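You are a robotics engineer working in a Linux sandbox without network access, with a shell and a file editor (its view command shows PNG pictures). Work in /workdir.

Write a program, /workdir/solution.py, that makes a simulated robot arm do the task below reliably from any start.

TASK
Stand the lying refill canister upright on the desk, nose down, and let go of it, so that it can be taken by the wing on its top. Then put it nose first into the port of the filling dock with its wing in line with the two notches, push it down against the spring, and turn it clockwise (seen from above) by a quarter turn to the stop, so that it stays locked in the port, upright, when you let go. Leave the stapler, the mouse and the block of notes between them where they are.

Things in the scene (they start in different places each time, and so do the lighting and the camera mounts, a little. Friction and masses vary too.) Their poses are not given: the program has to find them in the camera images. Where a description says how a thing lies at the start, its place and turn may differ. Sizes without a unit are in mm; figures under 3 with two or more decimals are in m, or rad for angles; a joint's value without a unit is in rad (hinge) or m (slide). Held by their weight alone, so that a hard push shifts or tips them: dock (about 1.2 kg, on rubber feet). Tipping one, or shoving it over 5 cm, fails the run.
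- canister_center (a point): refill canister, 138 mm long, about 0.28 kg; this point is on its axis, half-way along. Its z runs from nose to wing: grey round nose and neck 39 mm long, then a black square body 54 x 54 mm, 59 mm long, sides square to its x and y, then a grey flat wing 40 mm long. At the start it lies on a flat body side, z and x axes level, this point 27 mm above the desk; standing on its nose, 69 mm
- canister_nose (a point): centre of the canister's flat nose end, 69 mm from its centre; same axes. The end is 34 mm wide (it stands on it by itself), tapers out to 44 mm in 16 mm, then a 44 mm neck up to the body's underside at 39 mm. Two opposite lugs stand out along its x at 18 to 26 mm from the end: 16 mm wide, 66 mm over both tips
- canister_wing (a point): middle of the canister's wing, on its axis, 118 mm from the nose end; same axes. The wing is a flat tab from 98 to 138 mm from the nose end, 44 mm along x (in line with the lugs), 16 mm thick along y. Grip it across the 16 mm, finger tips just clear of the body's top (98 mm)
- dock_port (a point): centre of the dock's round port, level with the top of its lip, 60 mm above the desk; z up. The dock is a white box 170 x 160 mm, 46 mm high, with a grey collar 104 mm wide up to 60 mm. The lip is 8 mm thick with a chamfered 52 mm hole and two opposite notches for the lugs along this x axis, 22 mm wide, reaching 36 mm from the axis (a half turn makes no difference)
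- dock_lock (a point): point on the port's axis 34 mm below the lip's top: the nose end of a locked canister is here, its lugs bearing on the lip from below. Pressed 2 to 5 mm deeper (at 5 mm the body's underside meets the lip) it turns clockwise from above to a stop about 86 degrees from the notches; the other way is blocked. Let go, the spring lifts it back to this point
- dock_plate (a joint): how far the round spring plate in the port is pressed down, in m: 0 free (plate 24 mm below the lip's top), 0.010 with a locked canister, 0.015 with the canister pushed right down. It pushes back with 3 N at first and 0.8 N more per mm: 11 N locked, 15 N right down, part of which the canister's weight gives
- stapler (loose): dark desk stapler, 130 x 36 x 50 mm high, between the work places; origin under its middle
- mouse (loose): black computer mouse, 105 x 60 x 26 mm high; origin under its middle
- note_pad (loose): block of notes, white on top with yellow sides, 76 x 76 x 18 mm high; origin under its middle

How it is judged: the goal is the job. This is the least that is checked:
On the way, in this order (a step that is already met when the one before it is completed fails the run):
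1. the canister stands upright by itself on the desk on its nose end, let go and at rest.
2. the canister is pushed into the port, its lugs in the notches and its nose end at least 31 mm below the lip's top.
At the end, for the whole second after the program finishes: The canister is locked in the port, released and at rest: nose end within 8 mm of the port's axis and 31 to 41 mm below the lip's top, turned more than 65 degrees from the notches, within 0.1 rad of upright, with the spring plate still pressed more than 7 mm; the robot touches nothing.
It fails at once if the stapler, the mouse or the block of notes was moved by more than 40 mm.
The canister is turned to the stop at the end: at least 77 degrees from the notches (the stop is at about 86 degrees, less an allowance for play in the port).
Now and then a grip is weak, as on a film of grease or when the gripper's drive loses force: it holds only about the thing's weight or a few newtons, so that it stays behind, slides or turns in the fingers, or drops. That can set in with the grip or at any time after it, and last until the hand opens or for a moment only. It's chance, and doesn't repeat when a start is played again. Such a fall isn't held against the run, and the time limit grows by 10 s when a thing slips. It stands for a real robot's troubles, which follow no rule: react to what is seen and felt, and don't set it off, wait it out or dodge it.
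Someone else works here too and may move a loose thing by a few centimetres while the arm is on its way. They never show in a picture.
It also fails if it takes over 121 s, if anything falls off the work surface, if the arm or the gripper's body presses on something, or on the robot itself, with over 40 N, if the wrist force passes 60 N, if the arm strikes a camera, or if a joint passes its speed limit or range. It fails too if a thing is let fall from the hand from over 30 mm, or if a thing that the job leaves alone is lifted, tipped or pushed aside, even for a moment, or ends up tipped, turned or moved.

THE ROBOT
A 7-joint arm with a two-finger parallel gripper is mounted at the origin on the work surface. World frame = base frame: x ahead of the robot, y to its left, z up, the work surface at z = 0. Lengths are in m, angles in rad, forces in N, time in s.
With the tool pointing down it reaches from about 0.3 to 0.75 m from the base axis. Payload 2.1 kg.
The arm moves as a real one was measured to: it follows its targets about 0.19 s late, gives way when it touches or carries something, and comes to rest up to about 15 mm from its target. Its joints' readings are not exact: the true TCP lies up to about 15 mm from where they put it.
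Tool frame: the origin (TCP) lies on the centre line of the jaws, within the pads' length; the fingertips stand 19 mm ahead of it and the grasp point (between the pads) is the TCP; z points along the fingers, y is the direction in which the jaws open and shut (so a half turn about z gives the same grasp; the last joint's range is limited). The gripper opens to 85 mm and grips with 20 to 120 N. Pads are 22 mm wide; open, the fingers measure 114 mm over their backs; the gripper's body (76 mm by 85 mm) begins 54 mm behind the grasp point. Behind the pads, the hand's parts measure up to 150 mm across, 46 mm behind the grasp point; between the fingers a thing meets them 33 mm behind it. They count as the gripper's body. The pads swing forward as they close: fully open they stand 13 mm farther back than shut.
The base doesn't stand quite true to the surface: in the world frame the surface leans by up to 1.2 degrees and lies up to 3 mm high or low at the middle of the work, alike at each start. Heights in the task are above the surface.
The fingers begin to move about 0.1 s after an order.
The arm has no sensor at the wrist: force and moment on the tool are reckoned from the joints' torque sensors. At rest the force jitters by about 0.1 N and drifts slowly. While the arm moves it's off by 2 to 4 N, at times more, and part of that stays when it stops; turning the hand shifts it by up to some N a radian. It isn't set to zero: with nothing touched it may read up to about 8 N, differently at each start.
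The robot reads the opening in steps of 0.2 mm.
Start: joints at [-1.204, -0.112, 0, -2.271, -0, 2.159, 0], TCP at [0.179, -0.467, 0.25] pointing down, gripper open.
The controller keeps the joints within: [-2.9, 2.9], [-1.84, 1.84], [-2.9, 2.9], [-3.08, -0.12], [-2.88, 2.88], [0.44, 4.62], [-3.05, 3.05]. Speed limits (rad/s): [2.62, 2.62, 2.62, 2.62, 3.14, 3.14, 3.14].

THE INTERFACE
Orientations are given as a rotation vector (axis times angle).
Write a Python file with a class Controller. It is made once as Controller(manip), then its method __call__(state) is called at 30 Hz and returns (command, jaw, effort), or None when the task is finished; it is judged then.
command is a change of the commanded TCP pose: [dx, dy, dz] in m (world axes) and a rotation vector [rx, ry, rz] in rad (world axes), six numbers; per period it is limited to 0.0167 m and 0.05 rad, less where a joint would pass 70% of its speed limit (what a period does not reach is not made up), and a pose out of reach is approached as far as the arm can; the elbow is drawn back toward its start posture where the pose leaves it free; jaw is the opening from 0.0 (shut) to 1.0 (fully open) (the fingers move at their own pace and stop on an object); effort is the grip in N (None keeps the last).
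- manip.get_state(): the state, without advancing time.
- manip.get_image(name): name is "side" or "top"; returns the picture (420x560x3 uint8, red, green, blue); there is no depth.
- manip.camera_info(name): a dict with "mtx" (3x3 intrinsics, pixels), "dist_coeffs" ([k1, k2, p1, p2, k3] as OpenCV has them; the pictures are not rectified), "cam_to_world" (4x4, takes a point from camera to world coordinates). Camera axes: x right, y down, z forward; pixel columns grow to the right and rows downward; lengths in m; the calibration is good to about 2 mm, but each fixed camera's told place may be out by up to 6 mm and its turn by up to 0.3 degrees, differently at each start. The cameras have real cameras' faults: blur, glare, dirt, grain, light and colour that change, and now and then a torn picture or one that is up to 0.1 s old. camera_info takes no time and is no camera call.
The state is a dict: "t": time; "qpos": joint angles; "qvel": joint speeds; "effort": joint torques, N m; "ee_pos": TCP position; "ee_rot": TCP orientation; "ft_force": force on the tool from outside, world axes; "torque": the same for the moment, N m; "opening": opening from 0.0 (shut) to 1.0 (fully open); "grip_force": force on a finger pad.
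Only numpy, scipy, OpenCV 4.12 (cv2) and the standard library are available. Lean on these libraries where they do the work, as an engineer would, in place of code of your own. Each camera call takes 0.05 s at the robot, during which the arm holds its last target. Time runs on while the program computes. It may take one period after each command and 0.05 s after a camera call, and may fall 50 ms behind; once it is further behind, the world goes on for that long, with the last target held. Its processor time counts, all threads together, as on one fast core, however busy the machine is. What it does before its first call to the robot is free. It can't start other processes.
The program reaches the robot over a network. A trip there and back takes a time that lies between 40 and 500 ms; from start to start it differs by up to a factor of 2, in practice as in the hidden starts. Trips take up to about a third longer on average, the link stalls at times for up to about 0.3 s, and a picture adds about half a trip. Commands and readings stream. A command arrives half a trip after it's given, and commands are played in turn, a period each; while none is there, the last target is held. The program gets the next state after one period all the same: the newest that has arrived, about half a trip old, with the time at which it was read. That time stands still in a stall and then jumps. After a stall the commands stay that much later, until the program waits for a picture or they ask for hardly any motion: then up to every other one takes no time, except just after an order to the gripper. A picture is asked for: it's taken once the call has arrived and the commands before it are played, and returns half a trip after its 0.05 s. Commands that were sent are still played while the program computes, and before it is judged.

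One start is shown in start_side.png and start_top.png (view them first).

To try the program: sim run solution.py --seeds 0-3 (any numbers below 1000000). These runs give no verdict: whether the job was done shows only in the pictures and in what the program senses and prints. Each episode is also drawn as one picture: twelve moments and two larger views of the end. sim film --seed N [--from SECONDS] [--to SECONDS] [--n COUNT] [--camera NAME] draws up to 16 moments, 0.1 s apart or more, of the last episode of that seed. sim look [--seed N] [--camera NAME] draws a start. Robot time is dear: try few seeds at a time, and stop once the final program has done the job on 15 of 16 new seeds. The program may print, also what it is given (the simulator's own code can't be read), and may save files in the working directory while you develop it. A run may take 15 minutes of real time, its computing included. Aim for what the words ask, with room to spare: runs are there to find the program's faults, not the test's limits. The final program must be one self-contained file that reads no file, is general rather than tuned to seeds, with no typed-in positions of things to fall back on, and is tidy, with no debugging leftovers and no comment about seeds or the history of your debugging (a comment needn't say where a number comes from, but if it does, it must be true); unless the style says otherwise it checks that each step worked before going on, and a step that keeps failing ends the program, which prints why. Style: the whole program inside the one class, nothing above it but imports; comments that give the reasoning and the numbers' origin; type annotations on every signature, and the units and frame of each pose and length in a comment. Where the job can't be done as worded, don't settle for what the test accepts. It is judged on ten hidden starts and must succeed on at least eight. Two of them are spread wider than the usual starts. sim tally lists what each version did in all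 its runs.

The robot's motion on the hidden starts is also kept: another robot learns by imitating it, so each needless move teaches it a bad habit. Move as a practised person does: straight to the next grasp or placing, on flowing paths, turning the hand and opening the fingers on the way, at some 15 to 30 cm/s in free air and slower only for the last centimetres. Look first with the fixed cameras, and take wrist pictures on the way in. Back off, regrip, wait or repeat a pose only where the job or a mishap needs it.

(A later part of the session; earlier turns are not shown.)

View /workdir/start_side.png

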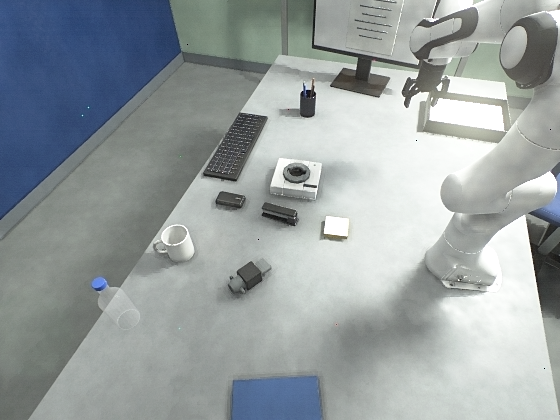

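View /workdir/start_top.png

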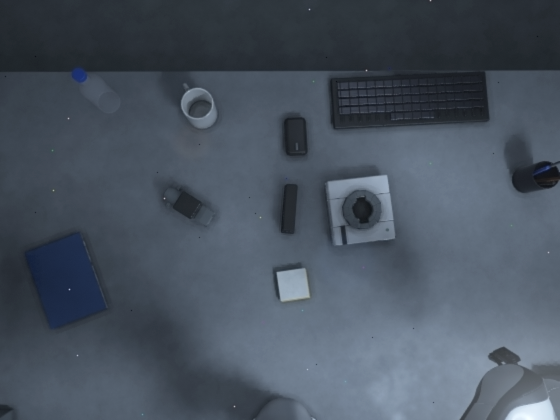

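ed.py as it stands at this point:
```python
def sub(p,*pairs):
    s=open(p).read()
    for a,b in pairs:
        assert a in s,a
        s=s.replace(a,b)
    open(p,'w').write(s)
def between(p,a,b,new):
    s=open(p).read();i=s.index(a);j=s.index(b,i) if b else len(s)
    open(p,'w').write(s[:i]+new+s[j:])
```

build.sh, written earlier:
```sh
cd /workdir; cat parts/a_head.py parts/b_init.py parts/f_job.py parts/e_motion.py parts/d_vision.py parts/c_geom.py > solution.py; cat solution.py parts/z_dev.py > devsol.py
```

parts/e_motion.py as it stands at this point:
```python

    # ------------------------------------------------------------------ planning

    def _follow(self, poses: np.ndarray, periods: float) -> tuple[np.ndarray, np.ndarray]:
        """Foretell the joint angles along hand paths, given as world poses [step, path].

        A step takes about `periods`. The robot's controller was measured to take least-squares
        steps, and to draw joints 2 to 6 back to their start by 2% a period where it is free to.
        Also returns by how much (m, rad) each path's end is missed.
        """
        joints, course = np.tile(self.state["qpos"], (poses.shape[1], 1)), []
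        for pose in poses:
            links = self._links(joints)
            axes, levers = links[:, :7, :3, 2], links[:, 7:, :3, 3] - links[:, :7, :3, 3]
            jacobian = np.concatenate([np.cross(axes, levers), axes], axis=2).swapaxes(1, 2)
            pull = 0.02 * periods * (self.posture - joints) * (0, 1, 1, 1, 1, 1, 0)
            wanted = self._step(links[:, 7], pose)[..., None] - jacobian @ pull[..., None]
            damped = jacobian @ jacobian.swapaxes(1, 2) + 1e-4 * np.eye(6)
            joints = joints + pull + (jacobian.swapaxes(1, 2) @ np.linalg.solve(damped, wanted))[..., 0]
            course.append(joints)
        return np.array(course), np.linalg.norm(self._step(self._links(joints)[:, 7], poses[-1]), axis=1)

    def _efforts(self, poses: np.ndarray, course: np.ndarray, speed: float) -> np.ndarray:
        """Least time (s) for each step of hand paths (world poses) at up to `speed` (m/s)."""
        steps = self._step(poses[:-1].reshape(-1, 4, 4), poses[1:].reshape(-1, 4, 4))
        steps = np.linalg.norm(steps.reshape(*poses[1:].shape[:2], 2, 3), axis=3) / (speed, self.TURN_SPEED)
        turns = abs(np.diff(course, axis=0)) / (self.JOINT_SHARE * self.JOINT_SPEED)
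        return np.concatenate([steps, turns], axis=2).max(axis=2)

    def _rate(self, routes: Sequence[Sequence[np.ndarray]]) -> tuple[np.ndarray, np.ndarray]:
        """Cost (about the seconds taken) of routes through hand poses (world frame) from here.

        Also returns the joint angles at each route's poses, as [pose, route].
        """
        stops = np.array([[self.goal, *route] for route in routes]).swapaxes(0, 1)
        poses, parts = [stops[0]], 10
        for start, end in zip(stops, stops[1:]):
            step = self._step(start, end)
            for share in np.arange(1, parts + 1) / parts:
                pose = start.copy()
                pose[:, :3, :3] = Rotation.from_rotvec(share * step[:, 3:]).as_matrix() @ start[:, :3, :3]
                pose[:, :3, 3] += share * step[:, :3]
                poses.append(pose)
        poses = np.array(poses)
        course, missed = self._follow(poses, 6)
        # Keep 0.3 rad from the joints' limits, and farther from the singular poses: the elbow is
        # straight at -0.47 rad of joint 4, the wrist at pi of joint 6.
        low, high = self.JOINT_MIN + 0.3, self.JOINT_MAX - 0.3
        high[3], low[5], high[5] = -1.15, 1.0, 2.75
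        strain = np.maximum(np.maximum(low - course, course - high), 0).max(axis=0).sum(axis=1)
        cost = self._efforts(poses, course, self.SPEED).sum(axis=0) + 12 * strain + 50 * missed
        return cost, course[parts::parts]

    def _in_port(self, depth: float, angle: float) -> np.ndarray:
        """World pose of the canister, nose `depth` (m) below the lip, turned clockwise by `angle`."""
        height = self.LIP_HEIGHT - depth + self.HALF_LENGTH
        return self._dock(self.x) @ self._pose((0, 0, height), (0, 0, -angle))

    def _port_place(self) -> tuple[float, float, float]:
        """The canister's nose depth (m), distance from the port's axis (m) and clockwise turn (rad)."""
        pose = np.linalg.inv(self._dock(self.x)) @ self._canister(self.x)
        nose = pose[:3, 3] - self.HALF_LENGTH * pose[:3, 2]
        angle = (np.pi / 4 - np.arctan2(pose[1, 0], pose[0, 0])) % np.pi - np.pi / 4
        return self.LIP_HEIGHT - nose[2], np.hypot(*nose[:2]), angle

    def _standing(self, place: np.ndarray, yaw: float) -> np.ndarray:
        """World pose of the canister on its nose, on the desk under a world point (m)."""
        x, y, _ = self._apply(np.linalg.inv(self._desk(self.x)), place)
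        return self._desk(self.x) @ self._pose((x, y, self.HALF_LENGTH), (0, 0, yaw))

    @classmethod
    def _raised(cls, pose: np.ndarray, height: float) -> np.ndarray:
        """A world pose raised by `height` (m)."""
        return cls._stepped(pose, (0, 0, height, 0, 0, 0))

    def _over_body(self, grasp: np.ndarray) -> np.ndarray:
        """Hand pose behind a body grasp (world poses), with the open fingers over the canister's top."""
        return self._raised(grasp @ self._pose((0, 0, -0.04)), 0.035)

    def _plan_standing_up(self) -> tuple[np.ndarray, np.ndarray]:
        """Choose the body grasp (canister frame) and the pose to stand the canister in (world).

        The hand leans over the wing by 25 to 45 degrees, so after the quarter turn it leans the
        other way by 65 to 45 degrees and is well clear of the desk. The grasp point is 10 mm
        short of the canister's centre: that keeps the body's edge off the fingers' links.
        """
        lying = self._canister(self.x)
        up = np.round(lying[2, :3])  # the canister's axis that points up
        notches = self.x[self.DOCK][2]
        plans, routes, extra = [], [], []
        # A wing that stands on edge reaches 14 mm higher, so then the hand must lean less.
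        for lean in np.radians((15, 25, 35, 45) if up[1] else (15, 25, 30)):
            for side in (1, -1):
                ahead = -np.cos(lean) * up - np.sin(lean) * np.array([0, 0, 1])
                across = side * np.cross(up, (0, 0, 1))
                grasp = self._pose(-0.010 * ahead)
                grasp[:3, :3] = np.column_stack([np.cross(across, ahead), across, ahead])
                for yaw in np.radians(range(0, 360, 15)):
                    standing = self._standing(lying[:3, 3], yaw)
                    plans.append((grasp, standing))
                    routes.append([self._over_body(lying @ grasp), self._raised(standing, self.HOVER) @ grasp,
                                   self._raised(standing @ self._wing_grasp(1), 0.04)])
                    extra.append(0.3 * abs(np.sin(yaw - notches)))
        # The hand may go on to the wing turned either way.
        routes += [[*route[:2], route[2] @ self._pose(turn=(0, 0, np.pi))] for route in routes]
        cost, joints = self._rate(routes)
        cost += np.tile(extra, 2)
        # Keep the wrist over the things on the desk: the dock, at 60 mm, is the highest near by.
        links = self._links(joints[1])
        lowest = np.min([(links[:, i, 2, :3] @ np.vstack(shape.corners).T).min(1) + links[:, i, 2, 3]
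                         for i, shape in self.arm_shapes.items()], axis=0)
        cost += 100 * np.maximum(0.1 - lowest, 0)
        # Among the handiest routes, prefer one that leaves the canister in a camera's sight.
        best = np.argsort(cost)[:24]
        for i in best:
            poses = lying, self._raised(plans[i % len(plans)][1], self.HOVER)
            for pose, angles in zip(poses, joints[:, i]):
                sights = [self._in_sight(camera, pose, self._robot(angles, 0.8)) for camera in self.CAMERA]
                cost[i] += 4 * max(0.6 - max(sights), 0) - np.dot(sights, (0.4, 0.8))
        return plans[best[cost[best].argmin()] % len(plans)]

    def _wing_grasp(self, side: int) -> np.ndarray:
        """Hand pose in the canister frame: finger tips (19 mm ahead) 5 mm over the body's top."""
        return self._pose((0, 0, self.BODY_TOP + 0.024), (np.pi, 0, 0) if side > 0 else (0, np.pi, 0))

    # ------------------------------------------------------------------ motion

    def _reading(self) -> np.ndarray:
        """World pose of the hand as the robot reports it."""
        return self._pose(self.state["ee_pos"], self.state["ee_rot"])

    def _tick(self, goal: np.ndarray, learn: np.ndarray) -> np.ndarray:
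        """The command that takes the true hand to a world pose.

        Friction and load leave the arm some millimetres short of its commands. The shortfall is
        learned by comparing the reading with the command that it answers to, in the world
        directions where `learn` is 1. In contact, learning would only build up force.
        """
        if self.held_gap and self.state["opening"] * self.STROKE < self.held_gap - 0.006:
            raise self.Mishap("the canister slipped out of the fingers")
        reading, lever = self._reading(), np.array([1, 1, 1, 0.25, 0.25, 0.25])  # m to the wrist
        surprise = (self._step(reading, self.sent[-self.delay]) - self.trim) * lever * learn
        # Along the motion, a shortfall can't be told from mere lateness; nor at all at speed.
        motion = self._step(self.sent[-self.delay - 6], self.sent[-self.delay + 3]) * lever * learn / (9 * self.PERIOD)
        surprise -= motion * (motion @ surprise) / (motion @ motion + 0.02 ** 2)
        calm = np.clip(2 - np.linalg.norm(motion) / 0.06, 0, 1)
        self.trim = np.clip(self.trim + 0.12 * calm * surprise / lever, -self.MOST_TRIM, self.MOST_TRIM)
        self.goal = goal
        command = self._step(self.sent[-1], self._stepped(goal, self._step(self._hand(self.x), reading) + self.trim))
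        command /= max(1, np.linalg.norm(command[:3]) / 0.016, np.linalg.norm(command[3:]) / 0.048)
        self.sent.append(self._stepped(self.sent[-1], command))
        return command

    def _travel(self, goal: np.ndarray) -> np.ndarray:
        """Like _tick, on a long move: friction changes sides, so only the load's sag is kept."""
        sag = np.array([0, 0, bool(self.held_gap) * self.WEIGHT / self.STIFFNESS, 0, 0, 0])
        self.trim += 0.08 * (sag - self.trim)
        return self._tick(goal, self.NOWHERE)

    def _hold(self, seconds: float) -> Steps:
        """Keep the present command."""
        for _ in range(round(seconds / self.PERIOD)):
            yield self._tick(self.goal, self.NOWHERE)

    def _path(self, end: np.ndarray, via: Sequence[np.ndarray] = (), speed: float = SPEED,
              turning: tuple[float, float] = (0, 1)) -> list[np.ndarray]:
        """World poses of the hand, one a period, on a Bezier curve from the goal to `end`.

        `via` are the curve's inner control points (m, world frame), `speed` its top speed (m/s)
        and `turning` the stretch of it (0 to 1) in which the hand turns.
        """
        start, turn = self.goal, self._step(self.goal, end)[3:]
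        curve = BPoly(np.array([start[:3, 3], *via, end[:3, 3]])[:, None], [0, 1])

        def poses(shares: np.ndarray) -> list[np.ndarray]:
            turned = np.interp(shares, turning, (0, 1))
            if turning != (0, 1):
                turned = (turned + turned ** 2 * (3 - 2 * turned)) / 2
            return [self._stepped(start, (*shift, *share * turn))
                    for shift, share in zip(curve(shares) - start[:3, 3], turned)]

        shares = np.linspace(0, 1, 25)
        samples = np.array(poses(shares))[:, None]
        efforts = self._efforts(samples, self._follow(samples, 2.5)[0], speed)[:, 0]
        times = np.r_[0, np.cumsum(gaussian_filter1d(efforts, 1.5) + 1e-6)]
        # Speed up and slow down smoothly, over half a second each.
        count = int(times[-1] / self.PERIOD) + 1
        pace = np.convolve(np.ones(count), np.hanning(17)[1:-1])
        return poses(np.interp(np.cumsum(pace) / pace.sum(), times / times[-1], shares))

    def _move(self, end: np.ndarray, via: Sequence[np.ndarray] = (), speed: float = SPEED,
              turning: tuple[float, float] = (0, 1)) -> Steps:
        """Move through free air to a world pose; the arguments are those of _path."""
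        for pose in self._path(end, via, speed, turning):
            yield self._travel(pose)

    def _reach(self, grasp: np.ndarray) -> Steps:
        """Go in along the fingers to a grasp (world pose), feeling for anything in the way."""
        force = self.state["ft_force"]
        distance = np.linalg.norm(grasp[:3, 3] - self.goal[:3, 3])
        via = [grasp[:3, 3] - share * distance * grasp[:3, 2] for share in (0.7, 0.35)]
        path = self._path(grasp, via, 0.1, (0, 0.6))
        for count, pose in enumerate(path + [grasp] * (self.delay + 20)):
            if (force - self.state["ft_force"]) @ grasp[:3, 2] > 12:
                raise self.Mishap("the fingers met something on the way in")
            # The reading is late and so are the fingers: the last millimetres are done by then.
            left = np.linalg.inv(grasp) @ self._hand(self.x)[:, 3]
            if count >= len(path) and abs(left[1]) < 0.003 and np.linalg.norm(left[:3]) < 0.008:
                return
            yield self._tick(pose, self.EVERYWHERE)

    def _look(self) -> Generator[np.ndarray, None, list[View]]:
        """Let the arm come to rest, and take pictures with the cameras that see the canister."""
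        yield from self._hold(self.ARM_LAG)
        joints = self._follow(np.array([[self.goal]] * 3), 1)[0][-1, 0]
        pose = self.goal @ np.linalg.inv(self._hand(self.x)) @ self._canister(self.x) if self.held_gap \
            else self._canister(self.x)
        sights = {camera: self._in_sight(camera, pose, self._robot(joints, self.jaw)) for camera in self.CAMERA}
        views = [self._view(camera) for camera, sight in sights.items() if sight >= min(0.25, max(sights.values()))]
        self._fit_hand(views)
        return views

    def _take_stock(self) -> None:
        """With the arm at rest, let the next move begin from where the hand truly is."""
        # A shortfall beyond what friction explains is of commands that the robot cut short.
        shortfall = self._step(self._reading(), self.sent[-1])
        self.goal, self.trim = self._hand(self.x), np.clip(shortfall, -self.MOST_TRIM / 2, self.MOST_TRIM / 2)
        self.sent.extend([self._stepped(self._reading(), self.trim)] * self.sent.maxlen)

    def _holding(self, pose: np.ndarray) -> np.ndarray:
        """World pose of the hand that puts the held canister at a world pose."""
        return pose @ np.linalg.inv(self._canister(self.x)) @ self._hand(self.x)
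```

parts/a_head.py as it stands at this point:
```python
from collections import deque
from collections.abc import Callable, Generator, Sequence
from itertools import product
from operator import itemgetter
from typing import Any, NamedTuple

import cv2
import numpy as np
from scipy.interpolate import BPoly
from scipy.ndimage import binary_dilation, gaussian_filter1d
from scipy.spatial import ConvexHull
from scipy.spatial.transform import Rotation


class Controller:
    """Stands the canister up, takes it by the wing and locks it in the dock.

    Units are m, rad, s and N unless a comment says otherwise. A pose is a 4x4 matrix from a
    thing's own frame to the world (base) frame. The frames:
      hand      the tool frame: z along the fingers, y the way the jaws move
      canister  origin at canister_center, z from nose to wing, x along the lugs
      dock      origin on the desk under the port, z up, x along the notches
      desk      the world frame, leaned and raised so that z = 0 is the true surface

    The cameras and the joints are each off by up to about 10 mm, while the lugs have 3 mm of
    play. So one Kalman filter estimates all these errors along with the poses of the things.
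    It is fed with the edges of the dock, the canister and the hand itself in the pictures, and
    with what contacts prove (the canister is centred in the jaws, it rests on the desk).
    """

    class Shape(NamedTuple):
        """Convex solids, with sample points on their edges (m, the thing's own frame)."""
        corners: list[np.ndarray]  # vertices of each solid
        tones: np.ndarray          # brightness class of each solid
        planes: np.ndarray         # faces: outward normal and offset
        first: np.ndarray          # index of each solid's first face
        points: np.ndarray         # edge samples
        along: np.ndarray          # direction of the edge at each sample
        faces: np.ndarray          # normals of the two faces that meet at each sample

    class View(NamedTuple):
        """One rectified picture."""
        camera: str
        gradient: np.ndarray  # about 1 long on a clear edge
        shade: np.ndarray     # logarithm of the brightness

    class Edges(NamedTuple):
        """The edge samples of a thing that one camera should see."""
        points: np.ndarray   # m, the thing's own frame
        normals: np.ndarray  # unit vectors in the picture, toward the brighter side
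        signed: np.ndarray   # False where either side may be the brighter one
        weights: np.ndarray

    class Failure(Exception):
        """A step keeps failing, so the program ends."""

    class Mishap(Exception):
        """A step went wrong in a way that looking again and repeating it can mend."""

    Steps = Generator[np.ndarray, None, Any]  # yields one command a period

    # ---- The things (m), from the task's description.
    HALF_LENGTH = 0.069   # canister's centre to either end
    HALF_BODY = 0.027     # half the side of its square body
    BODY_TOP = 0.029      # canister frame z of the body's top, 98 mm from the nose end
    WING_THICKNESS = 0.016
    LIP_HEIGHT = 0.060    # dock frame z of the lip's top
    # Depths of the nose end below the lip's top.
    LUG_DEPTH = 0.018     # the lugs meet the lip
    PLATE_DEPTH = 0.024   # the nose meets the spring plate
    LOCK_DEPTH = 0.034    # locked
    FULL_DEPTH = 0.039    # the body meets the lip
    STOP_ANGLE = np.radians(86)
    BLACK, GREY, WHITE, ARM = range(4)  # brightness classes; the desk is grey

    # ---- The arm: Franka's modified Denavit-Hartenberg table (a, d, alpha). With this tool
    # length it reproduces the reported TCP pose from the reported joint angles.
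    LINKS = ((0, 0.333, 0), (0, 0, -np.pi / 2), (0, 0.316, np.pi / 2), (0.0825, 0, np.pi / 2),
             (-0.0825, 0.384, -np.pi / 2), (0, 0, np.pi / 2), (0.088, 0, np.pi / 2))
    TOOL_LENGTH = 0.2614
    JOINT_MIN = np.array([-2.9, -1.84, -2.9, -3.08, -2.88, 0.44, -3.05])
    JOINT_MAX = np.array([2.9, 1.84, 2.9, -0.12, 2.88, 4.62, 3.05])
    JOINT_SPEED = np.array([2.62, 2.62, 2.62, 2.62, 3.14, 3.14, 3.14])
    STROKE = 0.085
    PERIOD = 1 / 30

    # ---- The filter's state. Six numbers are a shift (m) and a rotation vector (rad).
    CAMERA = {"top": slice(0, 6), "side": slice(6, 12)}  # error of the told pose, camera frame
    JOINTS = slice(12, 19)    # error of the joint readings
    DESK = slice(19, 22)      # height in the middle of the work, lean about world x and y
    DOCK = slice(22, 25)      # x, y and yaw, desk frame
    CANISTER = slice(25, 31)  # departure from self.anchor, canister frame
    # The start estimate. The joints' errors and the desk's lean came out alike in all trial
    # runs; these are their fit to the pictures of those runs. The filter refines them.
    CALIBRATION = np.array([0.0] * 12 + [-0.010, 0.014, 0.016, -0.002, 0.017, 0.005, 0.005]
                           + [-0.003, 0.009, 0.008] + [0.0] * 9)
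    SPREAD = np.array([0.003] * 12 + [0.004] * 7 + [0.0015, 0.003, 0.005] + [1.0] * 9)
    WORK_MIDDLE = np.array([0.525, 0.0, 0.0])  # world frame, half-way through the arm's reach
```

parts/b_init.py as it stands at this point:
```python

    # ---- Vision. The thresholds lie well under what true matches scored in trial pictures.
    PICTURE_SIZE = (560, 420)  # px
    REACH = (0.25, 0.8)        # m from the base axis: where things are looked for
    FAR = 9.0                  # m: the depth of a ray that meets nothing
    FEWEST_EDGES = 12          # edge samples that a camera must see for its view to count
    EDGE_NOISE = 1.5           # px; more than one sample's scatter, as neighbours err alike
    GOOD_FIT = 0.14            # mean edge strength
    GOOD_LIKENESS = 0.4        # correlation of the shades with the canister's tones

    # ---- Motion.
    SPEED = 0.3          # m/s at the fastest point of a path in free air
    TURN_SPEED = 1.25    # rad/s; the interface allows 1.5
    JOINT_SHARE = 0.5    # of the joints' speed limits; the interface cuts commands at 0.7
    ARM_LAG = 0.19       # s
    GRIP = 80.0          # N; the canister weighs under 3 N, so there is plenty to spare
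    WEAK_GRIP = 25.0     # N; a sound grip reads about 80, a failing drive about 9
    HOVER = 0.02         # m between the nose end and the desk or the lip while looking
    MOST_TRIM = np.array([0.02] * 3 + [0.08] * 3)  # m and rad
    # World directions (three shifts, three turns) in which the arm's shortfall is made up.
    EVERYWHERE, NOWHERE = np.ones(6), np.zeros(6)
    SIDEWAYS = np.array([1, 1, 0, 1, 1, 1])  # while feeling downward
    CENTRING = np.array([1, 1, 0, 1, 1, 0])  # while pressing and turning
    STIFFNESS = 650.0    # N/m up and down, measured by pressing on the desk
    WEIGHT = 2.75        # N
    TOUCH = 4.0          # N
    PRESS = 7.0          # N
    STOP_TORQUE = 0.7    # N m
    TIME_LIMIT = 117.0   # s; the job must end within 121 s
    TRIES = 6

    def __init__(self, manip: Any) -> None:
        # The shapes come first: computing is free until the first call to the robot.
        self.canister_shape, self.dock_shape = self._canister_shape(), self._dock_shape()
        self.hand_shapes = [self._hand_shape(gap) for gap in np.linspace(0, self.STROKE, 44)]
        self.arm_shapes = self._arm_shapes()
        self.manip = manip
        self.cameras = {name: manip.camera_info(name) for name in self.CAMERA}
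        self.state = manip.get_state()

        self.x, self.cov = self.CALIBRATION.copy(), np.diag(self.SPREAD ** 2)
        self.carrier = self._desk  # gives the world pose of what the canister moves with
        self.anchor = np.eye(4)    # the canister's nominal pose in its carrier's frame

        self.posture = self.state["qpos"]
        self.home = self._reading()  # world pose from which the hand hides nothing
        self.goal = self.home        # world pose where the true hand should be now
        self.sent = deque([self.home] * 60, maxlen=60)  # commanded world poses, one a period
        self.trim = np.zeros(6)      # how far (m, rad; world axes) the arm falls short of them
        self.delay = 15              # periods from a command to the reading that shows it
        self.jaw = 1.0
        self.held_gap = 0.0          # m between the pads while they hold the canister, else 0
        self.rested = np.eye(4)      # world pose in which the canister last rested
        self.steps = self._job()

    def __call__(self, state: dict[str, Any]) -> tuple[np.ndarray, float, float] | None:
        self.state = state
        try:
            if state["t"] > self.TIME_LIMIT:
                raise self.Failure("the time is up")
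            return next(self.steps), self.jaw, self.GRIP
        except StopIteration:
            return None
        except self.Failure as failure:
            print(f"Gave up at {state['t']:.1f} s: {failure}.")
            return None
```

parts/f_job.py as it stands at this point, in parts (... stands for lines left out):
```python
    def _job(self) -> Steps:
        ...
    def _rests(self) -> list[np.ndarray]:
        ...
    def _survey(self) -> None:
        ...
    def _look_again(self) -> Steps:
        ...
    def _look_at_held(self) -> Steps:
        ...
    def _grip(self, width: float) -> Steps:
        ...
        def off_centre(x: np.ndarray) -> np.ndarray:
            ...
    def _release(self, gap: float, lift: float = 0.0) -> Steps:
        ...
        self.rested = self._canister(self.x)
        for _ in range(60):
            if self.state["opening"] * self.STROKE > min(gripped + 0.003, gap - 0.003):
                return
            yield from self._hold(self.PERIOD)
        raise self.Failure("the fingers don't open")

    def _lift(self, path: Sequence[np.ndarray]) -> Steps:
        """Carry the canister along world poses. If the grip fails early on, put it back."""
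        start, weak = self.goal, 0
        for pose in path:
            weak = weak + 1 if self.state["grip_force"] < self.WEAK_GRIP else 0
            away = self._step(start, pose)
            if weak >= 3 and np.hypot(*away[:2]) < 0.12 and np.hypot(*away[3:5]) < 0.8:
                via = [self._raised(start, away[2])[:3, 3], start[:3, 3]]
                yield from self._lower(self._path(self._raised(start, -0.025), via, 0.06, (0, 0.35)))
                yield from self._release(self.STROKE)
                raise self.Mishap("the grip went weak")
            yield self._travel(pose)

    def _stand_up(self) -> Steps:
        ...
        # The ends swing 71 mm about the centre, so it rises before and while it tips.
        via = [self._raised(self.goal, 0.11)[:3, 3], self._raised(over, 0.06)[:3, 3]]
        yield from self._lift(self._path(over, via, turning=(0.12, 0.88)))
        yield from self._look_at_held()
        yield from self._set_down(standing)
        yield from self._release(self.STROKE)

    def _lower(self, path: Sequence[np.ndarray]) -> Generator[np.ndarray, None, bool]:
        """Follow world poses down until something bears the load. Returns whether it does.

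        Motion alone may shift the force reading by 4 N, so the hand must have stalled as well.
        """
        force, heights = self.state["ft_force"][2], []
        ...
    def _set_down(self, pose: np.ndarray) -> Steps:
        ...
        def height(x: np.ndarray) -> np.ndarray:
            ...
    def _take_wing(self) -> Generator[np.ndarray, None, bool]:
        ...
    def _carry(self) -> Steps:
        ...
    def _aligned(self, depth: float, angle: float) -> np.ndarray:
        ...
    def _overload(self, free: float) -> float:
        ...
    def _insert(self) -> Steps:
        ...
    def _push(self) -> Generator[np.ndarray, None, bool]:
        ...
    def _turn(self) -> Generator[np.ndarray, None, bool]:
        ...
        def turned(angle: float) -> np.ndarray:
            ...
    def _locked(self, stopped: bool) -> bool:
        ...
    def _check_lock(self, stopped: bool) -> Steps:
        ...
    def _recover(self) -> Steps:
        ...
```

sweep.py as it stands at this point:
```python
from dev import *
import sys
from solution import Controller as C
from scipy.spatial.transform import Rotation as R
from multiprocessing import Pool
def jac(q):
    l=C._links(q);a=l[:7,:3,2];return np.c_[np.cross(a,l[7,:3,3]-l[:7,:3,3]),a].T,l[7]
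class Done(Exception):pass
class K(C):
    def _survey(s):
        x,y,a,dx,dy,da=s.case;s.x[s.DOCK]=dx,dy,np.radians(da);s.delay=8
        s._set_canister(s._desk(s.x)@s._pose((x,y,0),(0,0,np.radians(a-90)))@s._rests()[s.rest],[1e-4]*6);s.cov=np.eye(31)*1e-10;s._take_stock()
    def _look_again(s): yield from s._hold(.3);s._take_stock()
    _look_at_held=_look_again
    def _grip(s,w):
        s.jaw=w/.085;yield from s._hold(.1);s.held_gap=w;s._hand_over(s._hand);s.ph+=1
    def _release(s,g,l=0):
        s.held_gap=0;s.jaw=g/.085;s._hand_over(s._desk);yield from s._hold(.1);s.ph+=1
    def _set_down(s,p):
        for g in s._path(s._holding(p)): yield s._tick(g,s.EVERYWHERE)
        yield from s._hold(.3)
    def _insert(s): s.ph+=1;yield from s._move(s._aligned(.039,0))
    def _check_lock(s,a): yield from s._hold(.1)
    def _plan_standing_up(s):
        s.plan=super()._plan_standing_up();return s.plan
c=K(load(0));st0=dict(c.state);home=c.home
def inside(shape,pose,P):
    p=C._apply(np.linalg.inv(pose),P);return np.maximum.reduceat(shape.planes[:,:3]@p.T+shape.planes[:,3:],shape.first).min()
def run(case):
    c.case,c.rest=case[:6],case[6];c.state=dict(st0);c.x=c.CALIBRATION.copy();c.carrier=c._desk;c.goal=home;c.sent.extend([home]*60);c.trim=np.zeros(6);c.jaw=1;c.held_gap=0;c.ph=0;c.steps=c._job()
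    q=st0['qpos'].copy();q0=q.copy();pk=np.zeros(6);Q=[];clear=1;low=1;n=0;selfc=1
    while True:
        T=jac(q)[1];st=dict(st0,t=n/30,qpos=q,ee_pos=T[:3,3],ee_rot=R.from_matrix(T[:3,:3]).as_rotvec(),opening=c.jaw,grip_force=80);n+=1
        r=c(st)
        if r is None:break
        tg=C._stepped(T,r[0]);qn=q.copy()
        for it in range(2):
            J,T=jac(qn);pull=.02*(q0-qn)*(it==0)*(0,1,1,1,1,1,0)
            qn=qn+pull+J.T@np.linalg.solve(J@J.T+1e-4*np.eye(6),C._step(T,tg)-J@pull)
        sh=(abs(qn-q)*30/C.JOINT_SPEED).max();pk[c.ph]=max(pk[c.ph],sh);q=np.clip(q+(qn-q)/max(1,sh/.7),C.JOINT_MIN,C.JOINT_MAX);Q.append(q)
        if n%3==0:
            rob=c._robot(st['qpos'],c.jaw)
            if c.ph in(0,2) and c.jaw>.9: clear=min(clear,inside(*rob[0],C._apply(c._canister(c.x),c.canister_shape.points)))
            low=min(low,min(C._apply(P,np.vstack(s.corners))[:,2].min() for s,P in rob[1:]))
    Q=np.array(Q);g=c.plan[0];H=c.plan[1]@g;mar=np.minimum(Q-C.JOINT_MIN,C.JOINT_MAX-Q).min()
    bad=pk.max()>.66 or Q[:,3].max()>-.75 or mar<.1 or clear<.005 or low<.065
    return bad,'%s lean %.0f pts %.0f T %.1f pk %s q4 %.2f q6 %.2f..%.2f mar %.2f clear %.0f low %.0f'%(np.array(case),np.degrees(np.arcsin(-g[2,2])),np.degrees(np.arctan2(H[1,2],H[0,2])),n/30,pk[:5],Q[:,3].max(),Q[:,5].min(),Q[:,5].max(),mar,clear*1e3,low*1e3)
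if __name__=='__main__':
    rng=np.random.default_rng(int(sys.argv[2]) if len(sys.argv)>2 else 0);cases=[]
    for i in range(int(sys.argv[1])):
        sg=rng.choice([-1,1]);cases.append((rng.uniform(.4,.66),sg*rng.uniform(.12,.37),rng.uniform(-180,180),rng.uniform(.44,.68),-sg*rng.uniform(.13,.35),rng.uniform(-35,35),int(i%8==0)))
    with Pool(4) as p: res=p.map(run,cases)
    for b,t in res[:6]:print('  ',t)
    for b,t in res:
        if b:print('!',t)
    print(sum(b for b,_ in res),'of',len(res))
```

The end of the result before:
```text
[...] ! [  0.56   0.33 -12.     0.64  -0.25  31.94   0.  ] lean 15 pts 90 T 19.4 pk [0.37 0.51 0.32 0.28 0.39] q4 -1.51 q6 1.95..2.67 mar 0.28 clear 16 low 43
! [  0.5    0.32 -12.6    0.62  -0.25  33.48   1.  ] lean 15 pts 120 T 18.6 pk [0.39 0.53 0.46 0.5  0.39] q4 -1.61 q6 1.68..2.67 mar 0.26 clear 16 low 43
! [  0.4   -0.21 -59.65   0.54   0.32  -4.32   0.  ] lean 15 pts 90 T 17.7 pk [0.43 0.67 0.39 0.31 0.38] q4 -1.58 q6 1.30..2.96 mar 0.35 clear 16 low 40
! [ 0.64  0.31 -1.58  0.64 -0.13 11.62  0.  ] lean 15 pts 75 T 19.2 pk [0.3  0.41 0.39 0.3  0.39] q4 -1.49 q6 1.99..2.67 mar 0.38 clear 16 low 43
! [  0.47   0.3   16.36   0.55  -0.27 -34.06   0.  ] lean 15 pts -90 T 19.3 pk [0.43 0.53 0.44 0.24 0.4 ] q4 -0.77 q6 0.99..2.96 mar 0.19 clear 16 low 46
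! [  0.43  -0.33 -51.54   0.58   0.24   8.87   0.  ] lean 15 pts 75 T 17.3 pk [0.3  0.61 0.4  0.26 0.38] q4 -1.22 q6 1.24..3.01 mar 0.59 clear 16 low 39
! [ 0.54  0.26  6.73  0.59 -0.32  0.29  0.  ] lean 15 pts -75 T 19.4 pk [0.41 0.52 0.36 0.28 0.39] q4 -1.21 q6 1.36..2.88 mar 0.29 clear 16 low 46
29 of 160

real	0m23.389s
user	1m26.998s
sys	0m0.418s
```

```bash
cd /workdir; python3 - <<'E'
from ed import *
sub('parts/e_motion.py',('np.tile(self.state["qpos"], (poses','np.tile(self.joints, (poses'),
("""        high[3], low[5], high[5] = -1.15, 1.0, 2.75
        strain = np.maximum(np.maximum(low - course, course - high), 0).max(axis=0).sum(axis=1)
        cost = self._efforts(poses, course, self.SPEED).sum(axis=0) + 12 * strain + 50 * missed
""","""        high[3], low[5], high[5] = -1.15, 1.0, 3.9
        strain = np.maximum(np.maximum(low - course, course - high), 0).max(axis=0).sum(axis=1)
        strain += 0.5 * np.maximum(0.4 - abs(course[..., 5] - np.pi), 0).max(axis=0)
        cost = self._efforts(poses, course, self.SPEED).sum(axis=0) + 15 * strain + 50 * missed
"""),
("cost += 100 * np.maximum(0.1 - lowest, 0)","cost += 50 * np.maximum(0.1 - lowest, 0) + 500 * np.maximum(0.065 - lowest, 0)"),
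("(15, 25, 35, 45) if up[1] else (15, 25, 30)","(15, 20, 25, 35, 45) if up[1] else (15, 20, 30)"),
("        self.sent.append(self._stepped(self.sent[-1], command))\n","""        self.sent.append(self._stepped(self.sent[-1], command))
        joints = self._follow(np.array([[self.sent[-1]]]), 1)[0][0, 0]
        self.joints, self.haste = joints, max(abs(joints - self.joints) / (self.JOINT_SPEED * self.PERIOD))
"""),
("        self.sent.extend([self._stepped(self._reading(), self.trim)] * self.sent.maxlen)\n","""        self.sent.extend([self._stepped(self._reading(), self.trim)] * self.sent.maxlen)
        self.joints = self.state["qpos"]
        self.joints = self._follow(np.array([[self.sent[-1]]]), 0)[0][0, 0]
"""),
("""        joints = self._follow(np.array([[self.goal]] * 3), 1)[0][-1, 0]
""",""),("self._robot(joints, self.jaw))","self._robot(self.joints, self.jaw))"),
("turning: tuple[float, float] = (0, 1)) -> list[np.ndarray]:","turning: tuple[float, float] = (0, 1)) -> Iterator[np.ndarray]:"),
("""        return poses(np.interp(np.cumsum(pace) / pace.sum(), times / times[-1], shares))
""","""        progress, clock, rate = np.r_[0, np.cumsum(pace) / pace.sum()], 0.0, 1.0
        while clock < len(pace):
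            # Where a joint gets faster than foreseen, near a singular pose, the clock slows down.
            rate = np.clip(rate * min(1.1, (self.JOINT_SHARE + 0.05) / (self.haste + 1e-6)), 0.1, 1)
            clock += rate
            yield pose(np.interp(np.interp(clock, range(len(progress)), progress), times / times[-1], shares))
"""),
("""        def poses(shares: np.ndarray) -> list[np.ndarray]:
            turned = np.interp(shares, turning, (0, 1))
            if turning != (0, 1):
                turned = (turned + turned ** 2 * (3 - 2 * turned)) / 2
            return [self._stepped(start, (*shift, *share * turn))
                    for shift, share in zip(curve(shares) - start[:3, 3], turned)]
""","""        def pose(share: float) -> np.ndarray:
            turned = np.interp(share, turning, (0, 1))
            turned = (turned + turned ** 2 * (3 - 2 * turned)) / 2
            return self._stepped(start, (*curve(share) - start[:3, 3], *turned * turn))
"""),("np.array(poses(shares))[:, None]","np.array([[pose(share)] for share in shares])"),
("""        path = self._path(grasp, via, 0.1, (0, 0.6))
        for count, pose in enumerate(path + [grasp] * (self.delay + 20)):
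""","""        for pose in chain(self._path(grasp, via, 0.1, (0, 0.6)), [grasp] * (self.delay + 20)):
"""),("if count >= len(path) and abs","if pose is grasp and abs"))
sub('parts/a_head.py',("import product","import chain, product"),("Generator, Sequence","Generator, Iterator, Sequence"))
sub('parts/b_init.py',("        self.trim =","        self.joints = self.posture   # joint angles that the last command stands for\n        self.haste = 0.0             # largest share of a joint's speed limit that it asked for\n        self.trim ="))
s=open('parts/f_job.py').read().replace("path: Sequence[np.ndarray]","path: Iterator[np.ndarray]");open('parts/f_job.py','w').write(s)
sub('sweep.py',("c.trim=np.zeros(6);","c.trim=np.zeros(6);c.joints=st0['qpos'];"),("rng.uniform(-180,180)","rng.uniform(-150,150)"))
E
sh build.sh; time python3 sweep.py 240 1
```

```text
   [  0.65  -0.16 134.59   0.51   0.22  22.94   1.  ] lean 20 pts -90 T 17.1 pk [0.45 0.51 0.45 0.36 0.39] q4 -1.33 q6 1.85..2.34 mar 0.70 clear 16 low 82
   [   0.51    0.26 -141.73    0.62   -0.25  -11.92    0.  ] lean 35 pts 90 T 19.5 pk [0.52 0.52 0.54 0.27 0.39] q4 -1.18 q6 1.41..2.69 mar 0.45 clear 16 low 128
   [   0.48   -0.23 -109.79    0.54    0.17  -16.64    0.  ] lean 35 pts 75 T 17.2 pk [0.51 0.52 0.28 0.21 0.39] q4 -1.77 q6 1.70..2.48 mar 0.58 clear 16 low 108
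   [ 0.6   0.19 -4.44  0.68 -0.34 15.74  0.  ] lean 20 pts 120 T 18.8 pk [0.43 0.6  0.37 0.49 0.39] q4 -1.01 q6 1.35..2.93 mar 0.38 clear 16 low 58
   [  0.47  -0.16 140.98   0.56   0.16   8.64   0.  ] lean 45 pts 46 T 17.9 pk [0.5  0.54 0.36 0.53 0.39] q4 -1.36 q6 1.41..2.47 mar 0.36 clear 16 low 94
   [  0.6    0.27 125.19   0.45  -0.25  -2.85   0.  ] lean 45 pts -45 T 18.8 pk [0.48 0.48 0.31 0.55 0.4 ] q4 -1.31 q6 1.79..2.39 mar 0.32 clear 16 low 97
! [ 0.6   0.19 -4.44  0.68 -0.34 15.74  0.  ] lean 20 pts 120 T 18.8 pk [0.43 0.6  0.37 0.49 0.39] q4 -1.01 q6 1.35..2.93 mar 0.38 clear 16 low 58
! [  0.49   0.14  29.86   0.5   -0.19 -14.82   0.  ] lean 20 pts -90 T 18.2 pk [0.46 0.65 0.35 0.19 0.4 ] q4 -1.61 q6 1.45..3.20 mar 0.26 clear 16 low 62
! [ 0.59  0.28 31.95  0.45 -0.22 12.96  0.  ] lean 20 pts -60 T 19.2 pk [0.29 0.46 0.27 0.24 0.4 ] q4 -1.30 q6 1.63..3.00 mar 0.34 clear 16 low 63
! [ 0.47  0.26 17.22  0.56 -0.22  5.3   0.  ] lean 20 pts -90 T 19.1 pk [0.48 0.59 0.4  0.22 0.4 ] q4 -1.21 q6 1.21..3.12 mar 0.18 clear 16 low 63
! [  0.54   0.24  12.34   0.49  -0.3  -15.55   0.  ] lean 20 pts -90 T 19.0 pk [0.46 0.52 0.4  0.19 0.4 ] q4 -0.95 q6 1.19..3.06 mar 0.28 clear 16 low 63
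! [  0.57  -0.16 -17.42   0.55   0.27  -8.32   1.  ] lean 20 pts 90 T 17.0 pk [0.22 0.5  0.49 0.28 0.39] q4 -1.21 q6 1.40..2.95 mar 0.65 clear 16 low 56
! [  0.58   0.17 -43.99   0.57  -0.22 -26.42   0.  ] lean 20 pts 90 T 18.2 pk [0.44 0.53 0.27 0.16 0.39] q4 -1.79 q6 1.90..2.61 mar 0.38 clear 16 low 59
! [  0.58  -0.33 -42.76   0.67   0.31  33.57   0.  ] lean 20 pts 60 T 18.0 pk [0.23 0.44 0.32 0.35 0.38] q4 -1.10 q6 1.53..2.95 mar 0.77 clear 16 low 55
! [  0.45   0.24 -34.25   0.59  -0.19 -27.97   0.  ] lean 25 pts 90 T 19.0 pk [0.71 0.53 0.3  0.4  0.38] q4 -1.83 q6 1.50..2.91 mar 0.15 clear 16 low 78
! [ 0.58  0.2   4.04  0.5  -0.22  2.33  0.  ] lean 20 pts 120 T 18.5 pk [0.44 0.6  0.36 0.19 0.4 ] q4 -1.13 q6 1.39..3.00 mar 0.36 clear 16 low 58
! [ 0.47  0.23 -8.18  0.63 -0.27  4.37  0.  ] lean 20 pts 120 T 19.2 pk [0.51 0.6  0.31 0.35 0.39] q4 -1.50 q6 1.63..2.88 mar 0.19 clear 16 low 59
! [ 0.43  0.3  16.96  0.54 -0.33 24.91  0.  ] lean 20 pts -90 T 19.9 pk [0.49 0.7  0.41 0.29 0.39] q4 -1.14 q6 1.14..3.04 mar 0.12 clear 16 low 64
! [  0.59   0.32 -68.64   0.59  -0.31  27.18   1.  ] lean 20 pts 120 T 18.6 pk [0.41 0.41 0.45 0.49 0.39] q4 -1.22 q6 1.62..2.36 mar 0.36 clear 16 low 59
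! [  0.48  -0.25 -41.09   0.65   0.18   4.31   0.  ] lean 20 pts 90 T 17.4 pk [0.51 0.7  0.4  0.31 0.38] q4 -1.17 q6 1.23..3.13 mar 0.54 clear 16 low 56
! [  0.49   0.14 -38.87   0.52  -0.29 -12.59   0.  ] lean 20 pts 120 T 18.4 pk [0.51 0.6  0.35 0.21 0.39] q4 -1.65 q6 1.50..2.70 mar 0.27 clear 16 low 58
! [  0.63  -0.15 -22.73   0.57   0.23   6.86   1.  ] lean 20 pts 75 T 17.3 pk [0.22 0.42 0.43 0.36 0.39] q4 -1.42 q6 1.69..2.86 mar 0.70 clear 16 low 56
! [  0.49  -0.26 -39.51   0.65   0.33   9.23   0.  ] lean 20 pts 90 T 17.8 pk [0.5  0.64 0.4  0.44 0.38] q4 -1.09 q6 1.21..3.13 mar 0.57 clear 16 low 56
! [  0.56   0.25 -16.54   0.58  -0.31 -19.78   0.  ] lean 20 pts 90 T 19.2 pk [0.44 0.56 0.3  0.24 0.39] q4 -1.65 q6 2.00..2.77 mar 0.30 clear 16 low 60
! [  0.59   0.23 -66.37   0.6   -0.34  21.3    0.  ] lean 20 pts 90 T 18.8 pk [0.42 0.51 0.29 0.27 0.39] q4 -1.51 q6 1.95..2.44 mar 0.38 clear 16 low 59
! [  0.51  -0.19 -47.03   0.68   0.34 -29.14   0.  ] lean 20 pts 90 T 17.9 pk [0.53 0.61 0.37 0.51 0.38] q4 -1.01 q6 1.36..2.98 mar 0.41 clear 16 low 56
! [  0.48  -0.32 -54.43   0.62   0.21 -14.17   0.  ] lean 25 pts 75 T 17.8 pk [0.53 0.68 0.35 0.25 0.38] q4 -1.28 q6 1.41..3.08 mar 0.62 clear 16 low 73
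! [  0.63  -0.31 126.6    0.54   0.14 -22.33   1.  ] lean 15 pts 60 T 17.5 pk [0.46 0.53 0.47 0.31 0.39] q4 -1.15 q6 1.68..2.50 mar 0.54 clear 16 low 63
! [  0.62   0.34 -38.81   0.61  -0.32 -24.43   0.  ] lean 20 pts 90 T 19.5 pk [0.36 0.42 0.32 0.22 0.39] q4 -1.42 q6 1.94..2.44 mar 0.36 clear 16 low 60
! [ 0.46  0.2  23.8   0.68 -0.2  -2.2   0.  ] lean 25 pts 90 T 19.4 pk [0.47 0.67 0.29 0.42 0.38] q4 -1.38 q6 1.91..3.43 mar 0.14 clear 16 low 77
! [  0.47   0.24  22.88   0.53  -0.18 -26.99   1.  ] lean 20 pts 150 T 17.8 pk [0.35 0.54 0.51 0.2  0.4 ] q4 -1.12 q6 1.17..3.05 mar 0.22 clear 16 low 59
! [ 0.45  0.24 -4.97  0.67 -0.3  -2.79  0.  ] lean 20 pts 90 T 19.8 pk [0.52 0.59 0.33 0.49 0.39] q4 -1.21 q6 1.84..2.88 mar 0.16 clear 16 low 61
! [  0.48  -0.37 -34.22   0.65   0.27  29.13   1.  ] lean 20 pts 60 T 17.3 pk [0.28 0.49 0.45 0.38 0.38] q4 -1.39 q6 1.55..2.94 mar 0.79 clear 16 low 56
! [  0.64  -0.32 -20.36   0.62   0.18  28.28   0.  ] lean 20 pts 30 T 18.2 pk [0.22 0.33 0.37 0.28 0.38] q4 -1.39 q6 1.99..2.88 mar 0.80 clear 16 low 56
! [ 0.44  0.22  5.85  0.53 -0.24 12.23  0.  ] lean 20 pts 135 T 19.3 pk [0.52 0.65 0.36 0.24 0.4 ] q4 -1.68 q6 1.47..2.99 mar 0.13 clear 16 low 60
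! [ 0.41  0.22 35.77  0.45 -0.34  9.86  0.  ] lean 20 pts 135 T 19.5 pk [0.45 0.76 0.35 0.25 0.4 ] q4 -1.77 q6 1.42..3.20 mar 0.09 clear 16 low 59
! [ 0.41  0.13  3.8   0.58 -0.26 26.32  0.  ] lean 25 pts 120 T 24.0 pk [0.59 0.7  0.31 0.34 0.39] q4 -1.76 q6 1.57..3.54 mar 0.04 clear 16 low 76
! [  0.63   0.37 -49.91   0.55  -0.35  14.03   0.  ] lean 20 pts 90 T 19.8 pk [0.45 0.4  0.33 0.29 0.39] q4 -1.27 q6 1.92..2.40 mar 0.36 clear 16 low 60
! [  0.41   0.34 -51.08   0.57  -0.3   13.22   1.  ] lean 30 pts 165 T 18.9 pk [0.7  0.47 0.52 0.34 0.38] q4 -1.24 q6 0.94..2.51 mar 0.10 clear 16 low 95
! [  0.65  -0.29 122.23   0.65   0.27   1.58   0.  ] lean 15 pts -90 T 18.4 pk [0.51 0.57 0.54 0.21 0.38] q4 -0.93 q6 1.69..2.70 mar 0.68 clear 16 low 65
! [ 0.42  0.14 41.09  0.59 -0.3  11.1   0.  ] lean 20 pts -90 T 19.1 pk [0.5  0.63 0.34 0.38 0.39] q4 -1.62 q6 1.45..3.03 mar 0.13 clear 16 low 63
! [ 0.42  0.23 16.6   0.58 -0.14 19.13  0.  ] lean 25 pts 135 T 19.9 pk [0.59 0.65 0.49 0.52 0.38] q4 -1.73 q6 1.07..3.45 mar 0.07 clear 16 low 77
! [  0.59   0.19  -8.6    0.62  -0.31 -17.66   0.  ] lean 20 pts 75 T 19.0 pk [0.44 0.57 0.34 0.27 0.39] q4 -1.47 q6 1.94..2.90 mar 0.37 clear 16 low 60
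! [  0.65   0.16  14.67   0.6   -0.29 -30.3    0.  ] lean 20 pts -75 T 18.7 pk [0.26 0.49 0.31 0.15 0.39] q4 -1.14 q6 1.55..2.98 mar 0.47 clear 16 low 61
! [  0.65   0.25 -13.98   0.5   -0.25  25.5    0.  ] lean 20 pts 75 T 19.1 pk [0.34 0.49 0.37 0.37 0.4 ] q4 -1.56 q6 2.07..2.74 mar 0.41 clear 16 low 59
! [ 0.49  0.28  5.15  0.68 -0.19  3.6   0.  ] lean 20 pts 90 T 19.5 pk [0.46 0.62 0.33 0.34 0.39] q4 -1.40 q6 1.91..2.95 mar 0.20 clear 16 low 60
! [ 0.41  0.27 37.17  0.58 -0.35  7.96  0.  ] lean 20 pts 135 T 19.3 pk [0.36 0.55 0.34 0.36 0.39] q4 -1.55 q6 1.52..3.28 mar 0.09 clear 16 low 60
! [  0.5    0.23  29.22   0.66  -0.2  -10.81   0.  ] lean 20 pts -90 T 18.5 pk [0.29 0.54 0.39 0.33 0.39] q4 -1.25 q6 1.28..3.19 mar 0.23 clear 16 low 63
42 of 240

real	0m45.786s
user	2m53.249s
sys	0m0.795s
```

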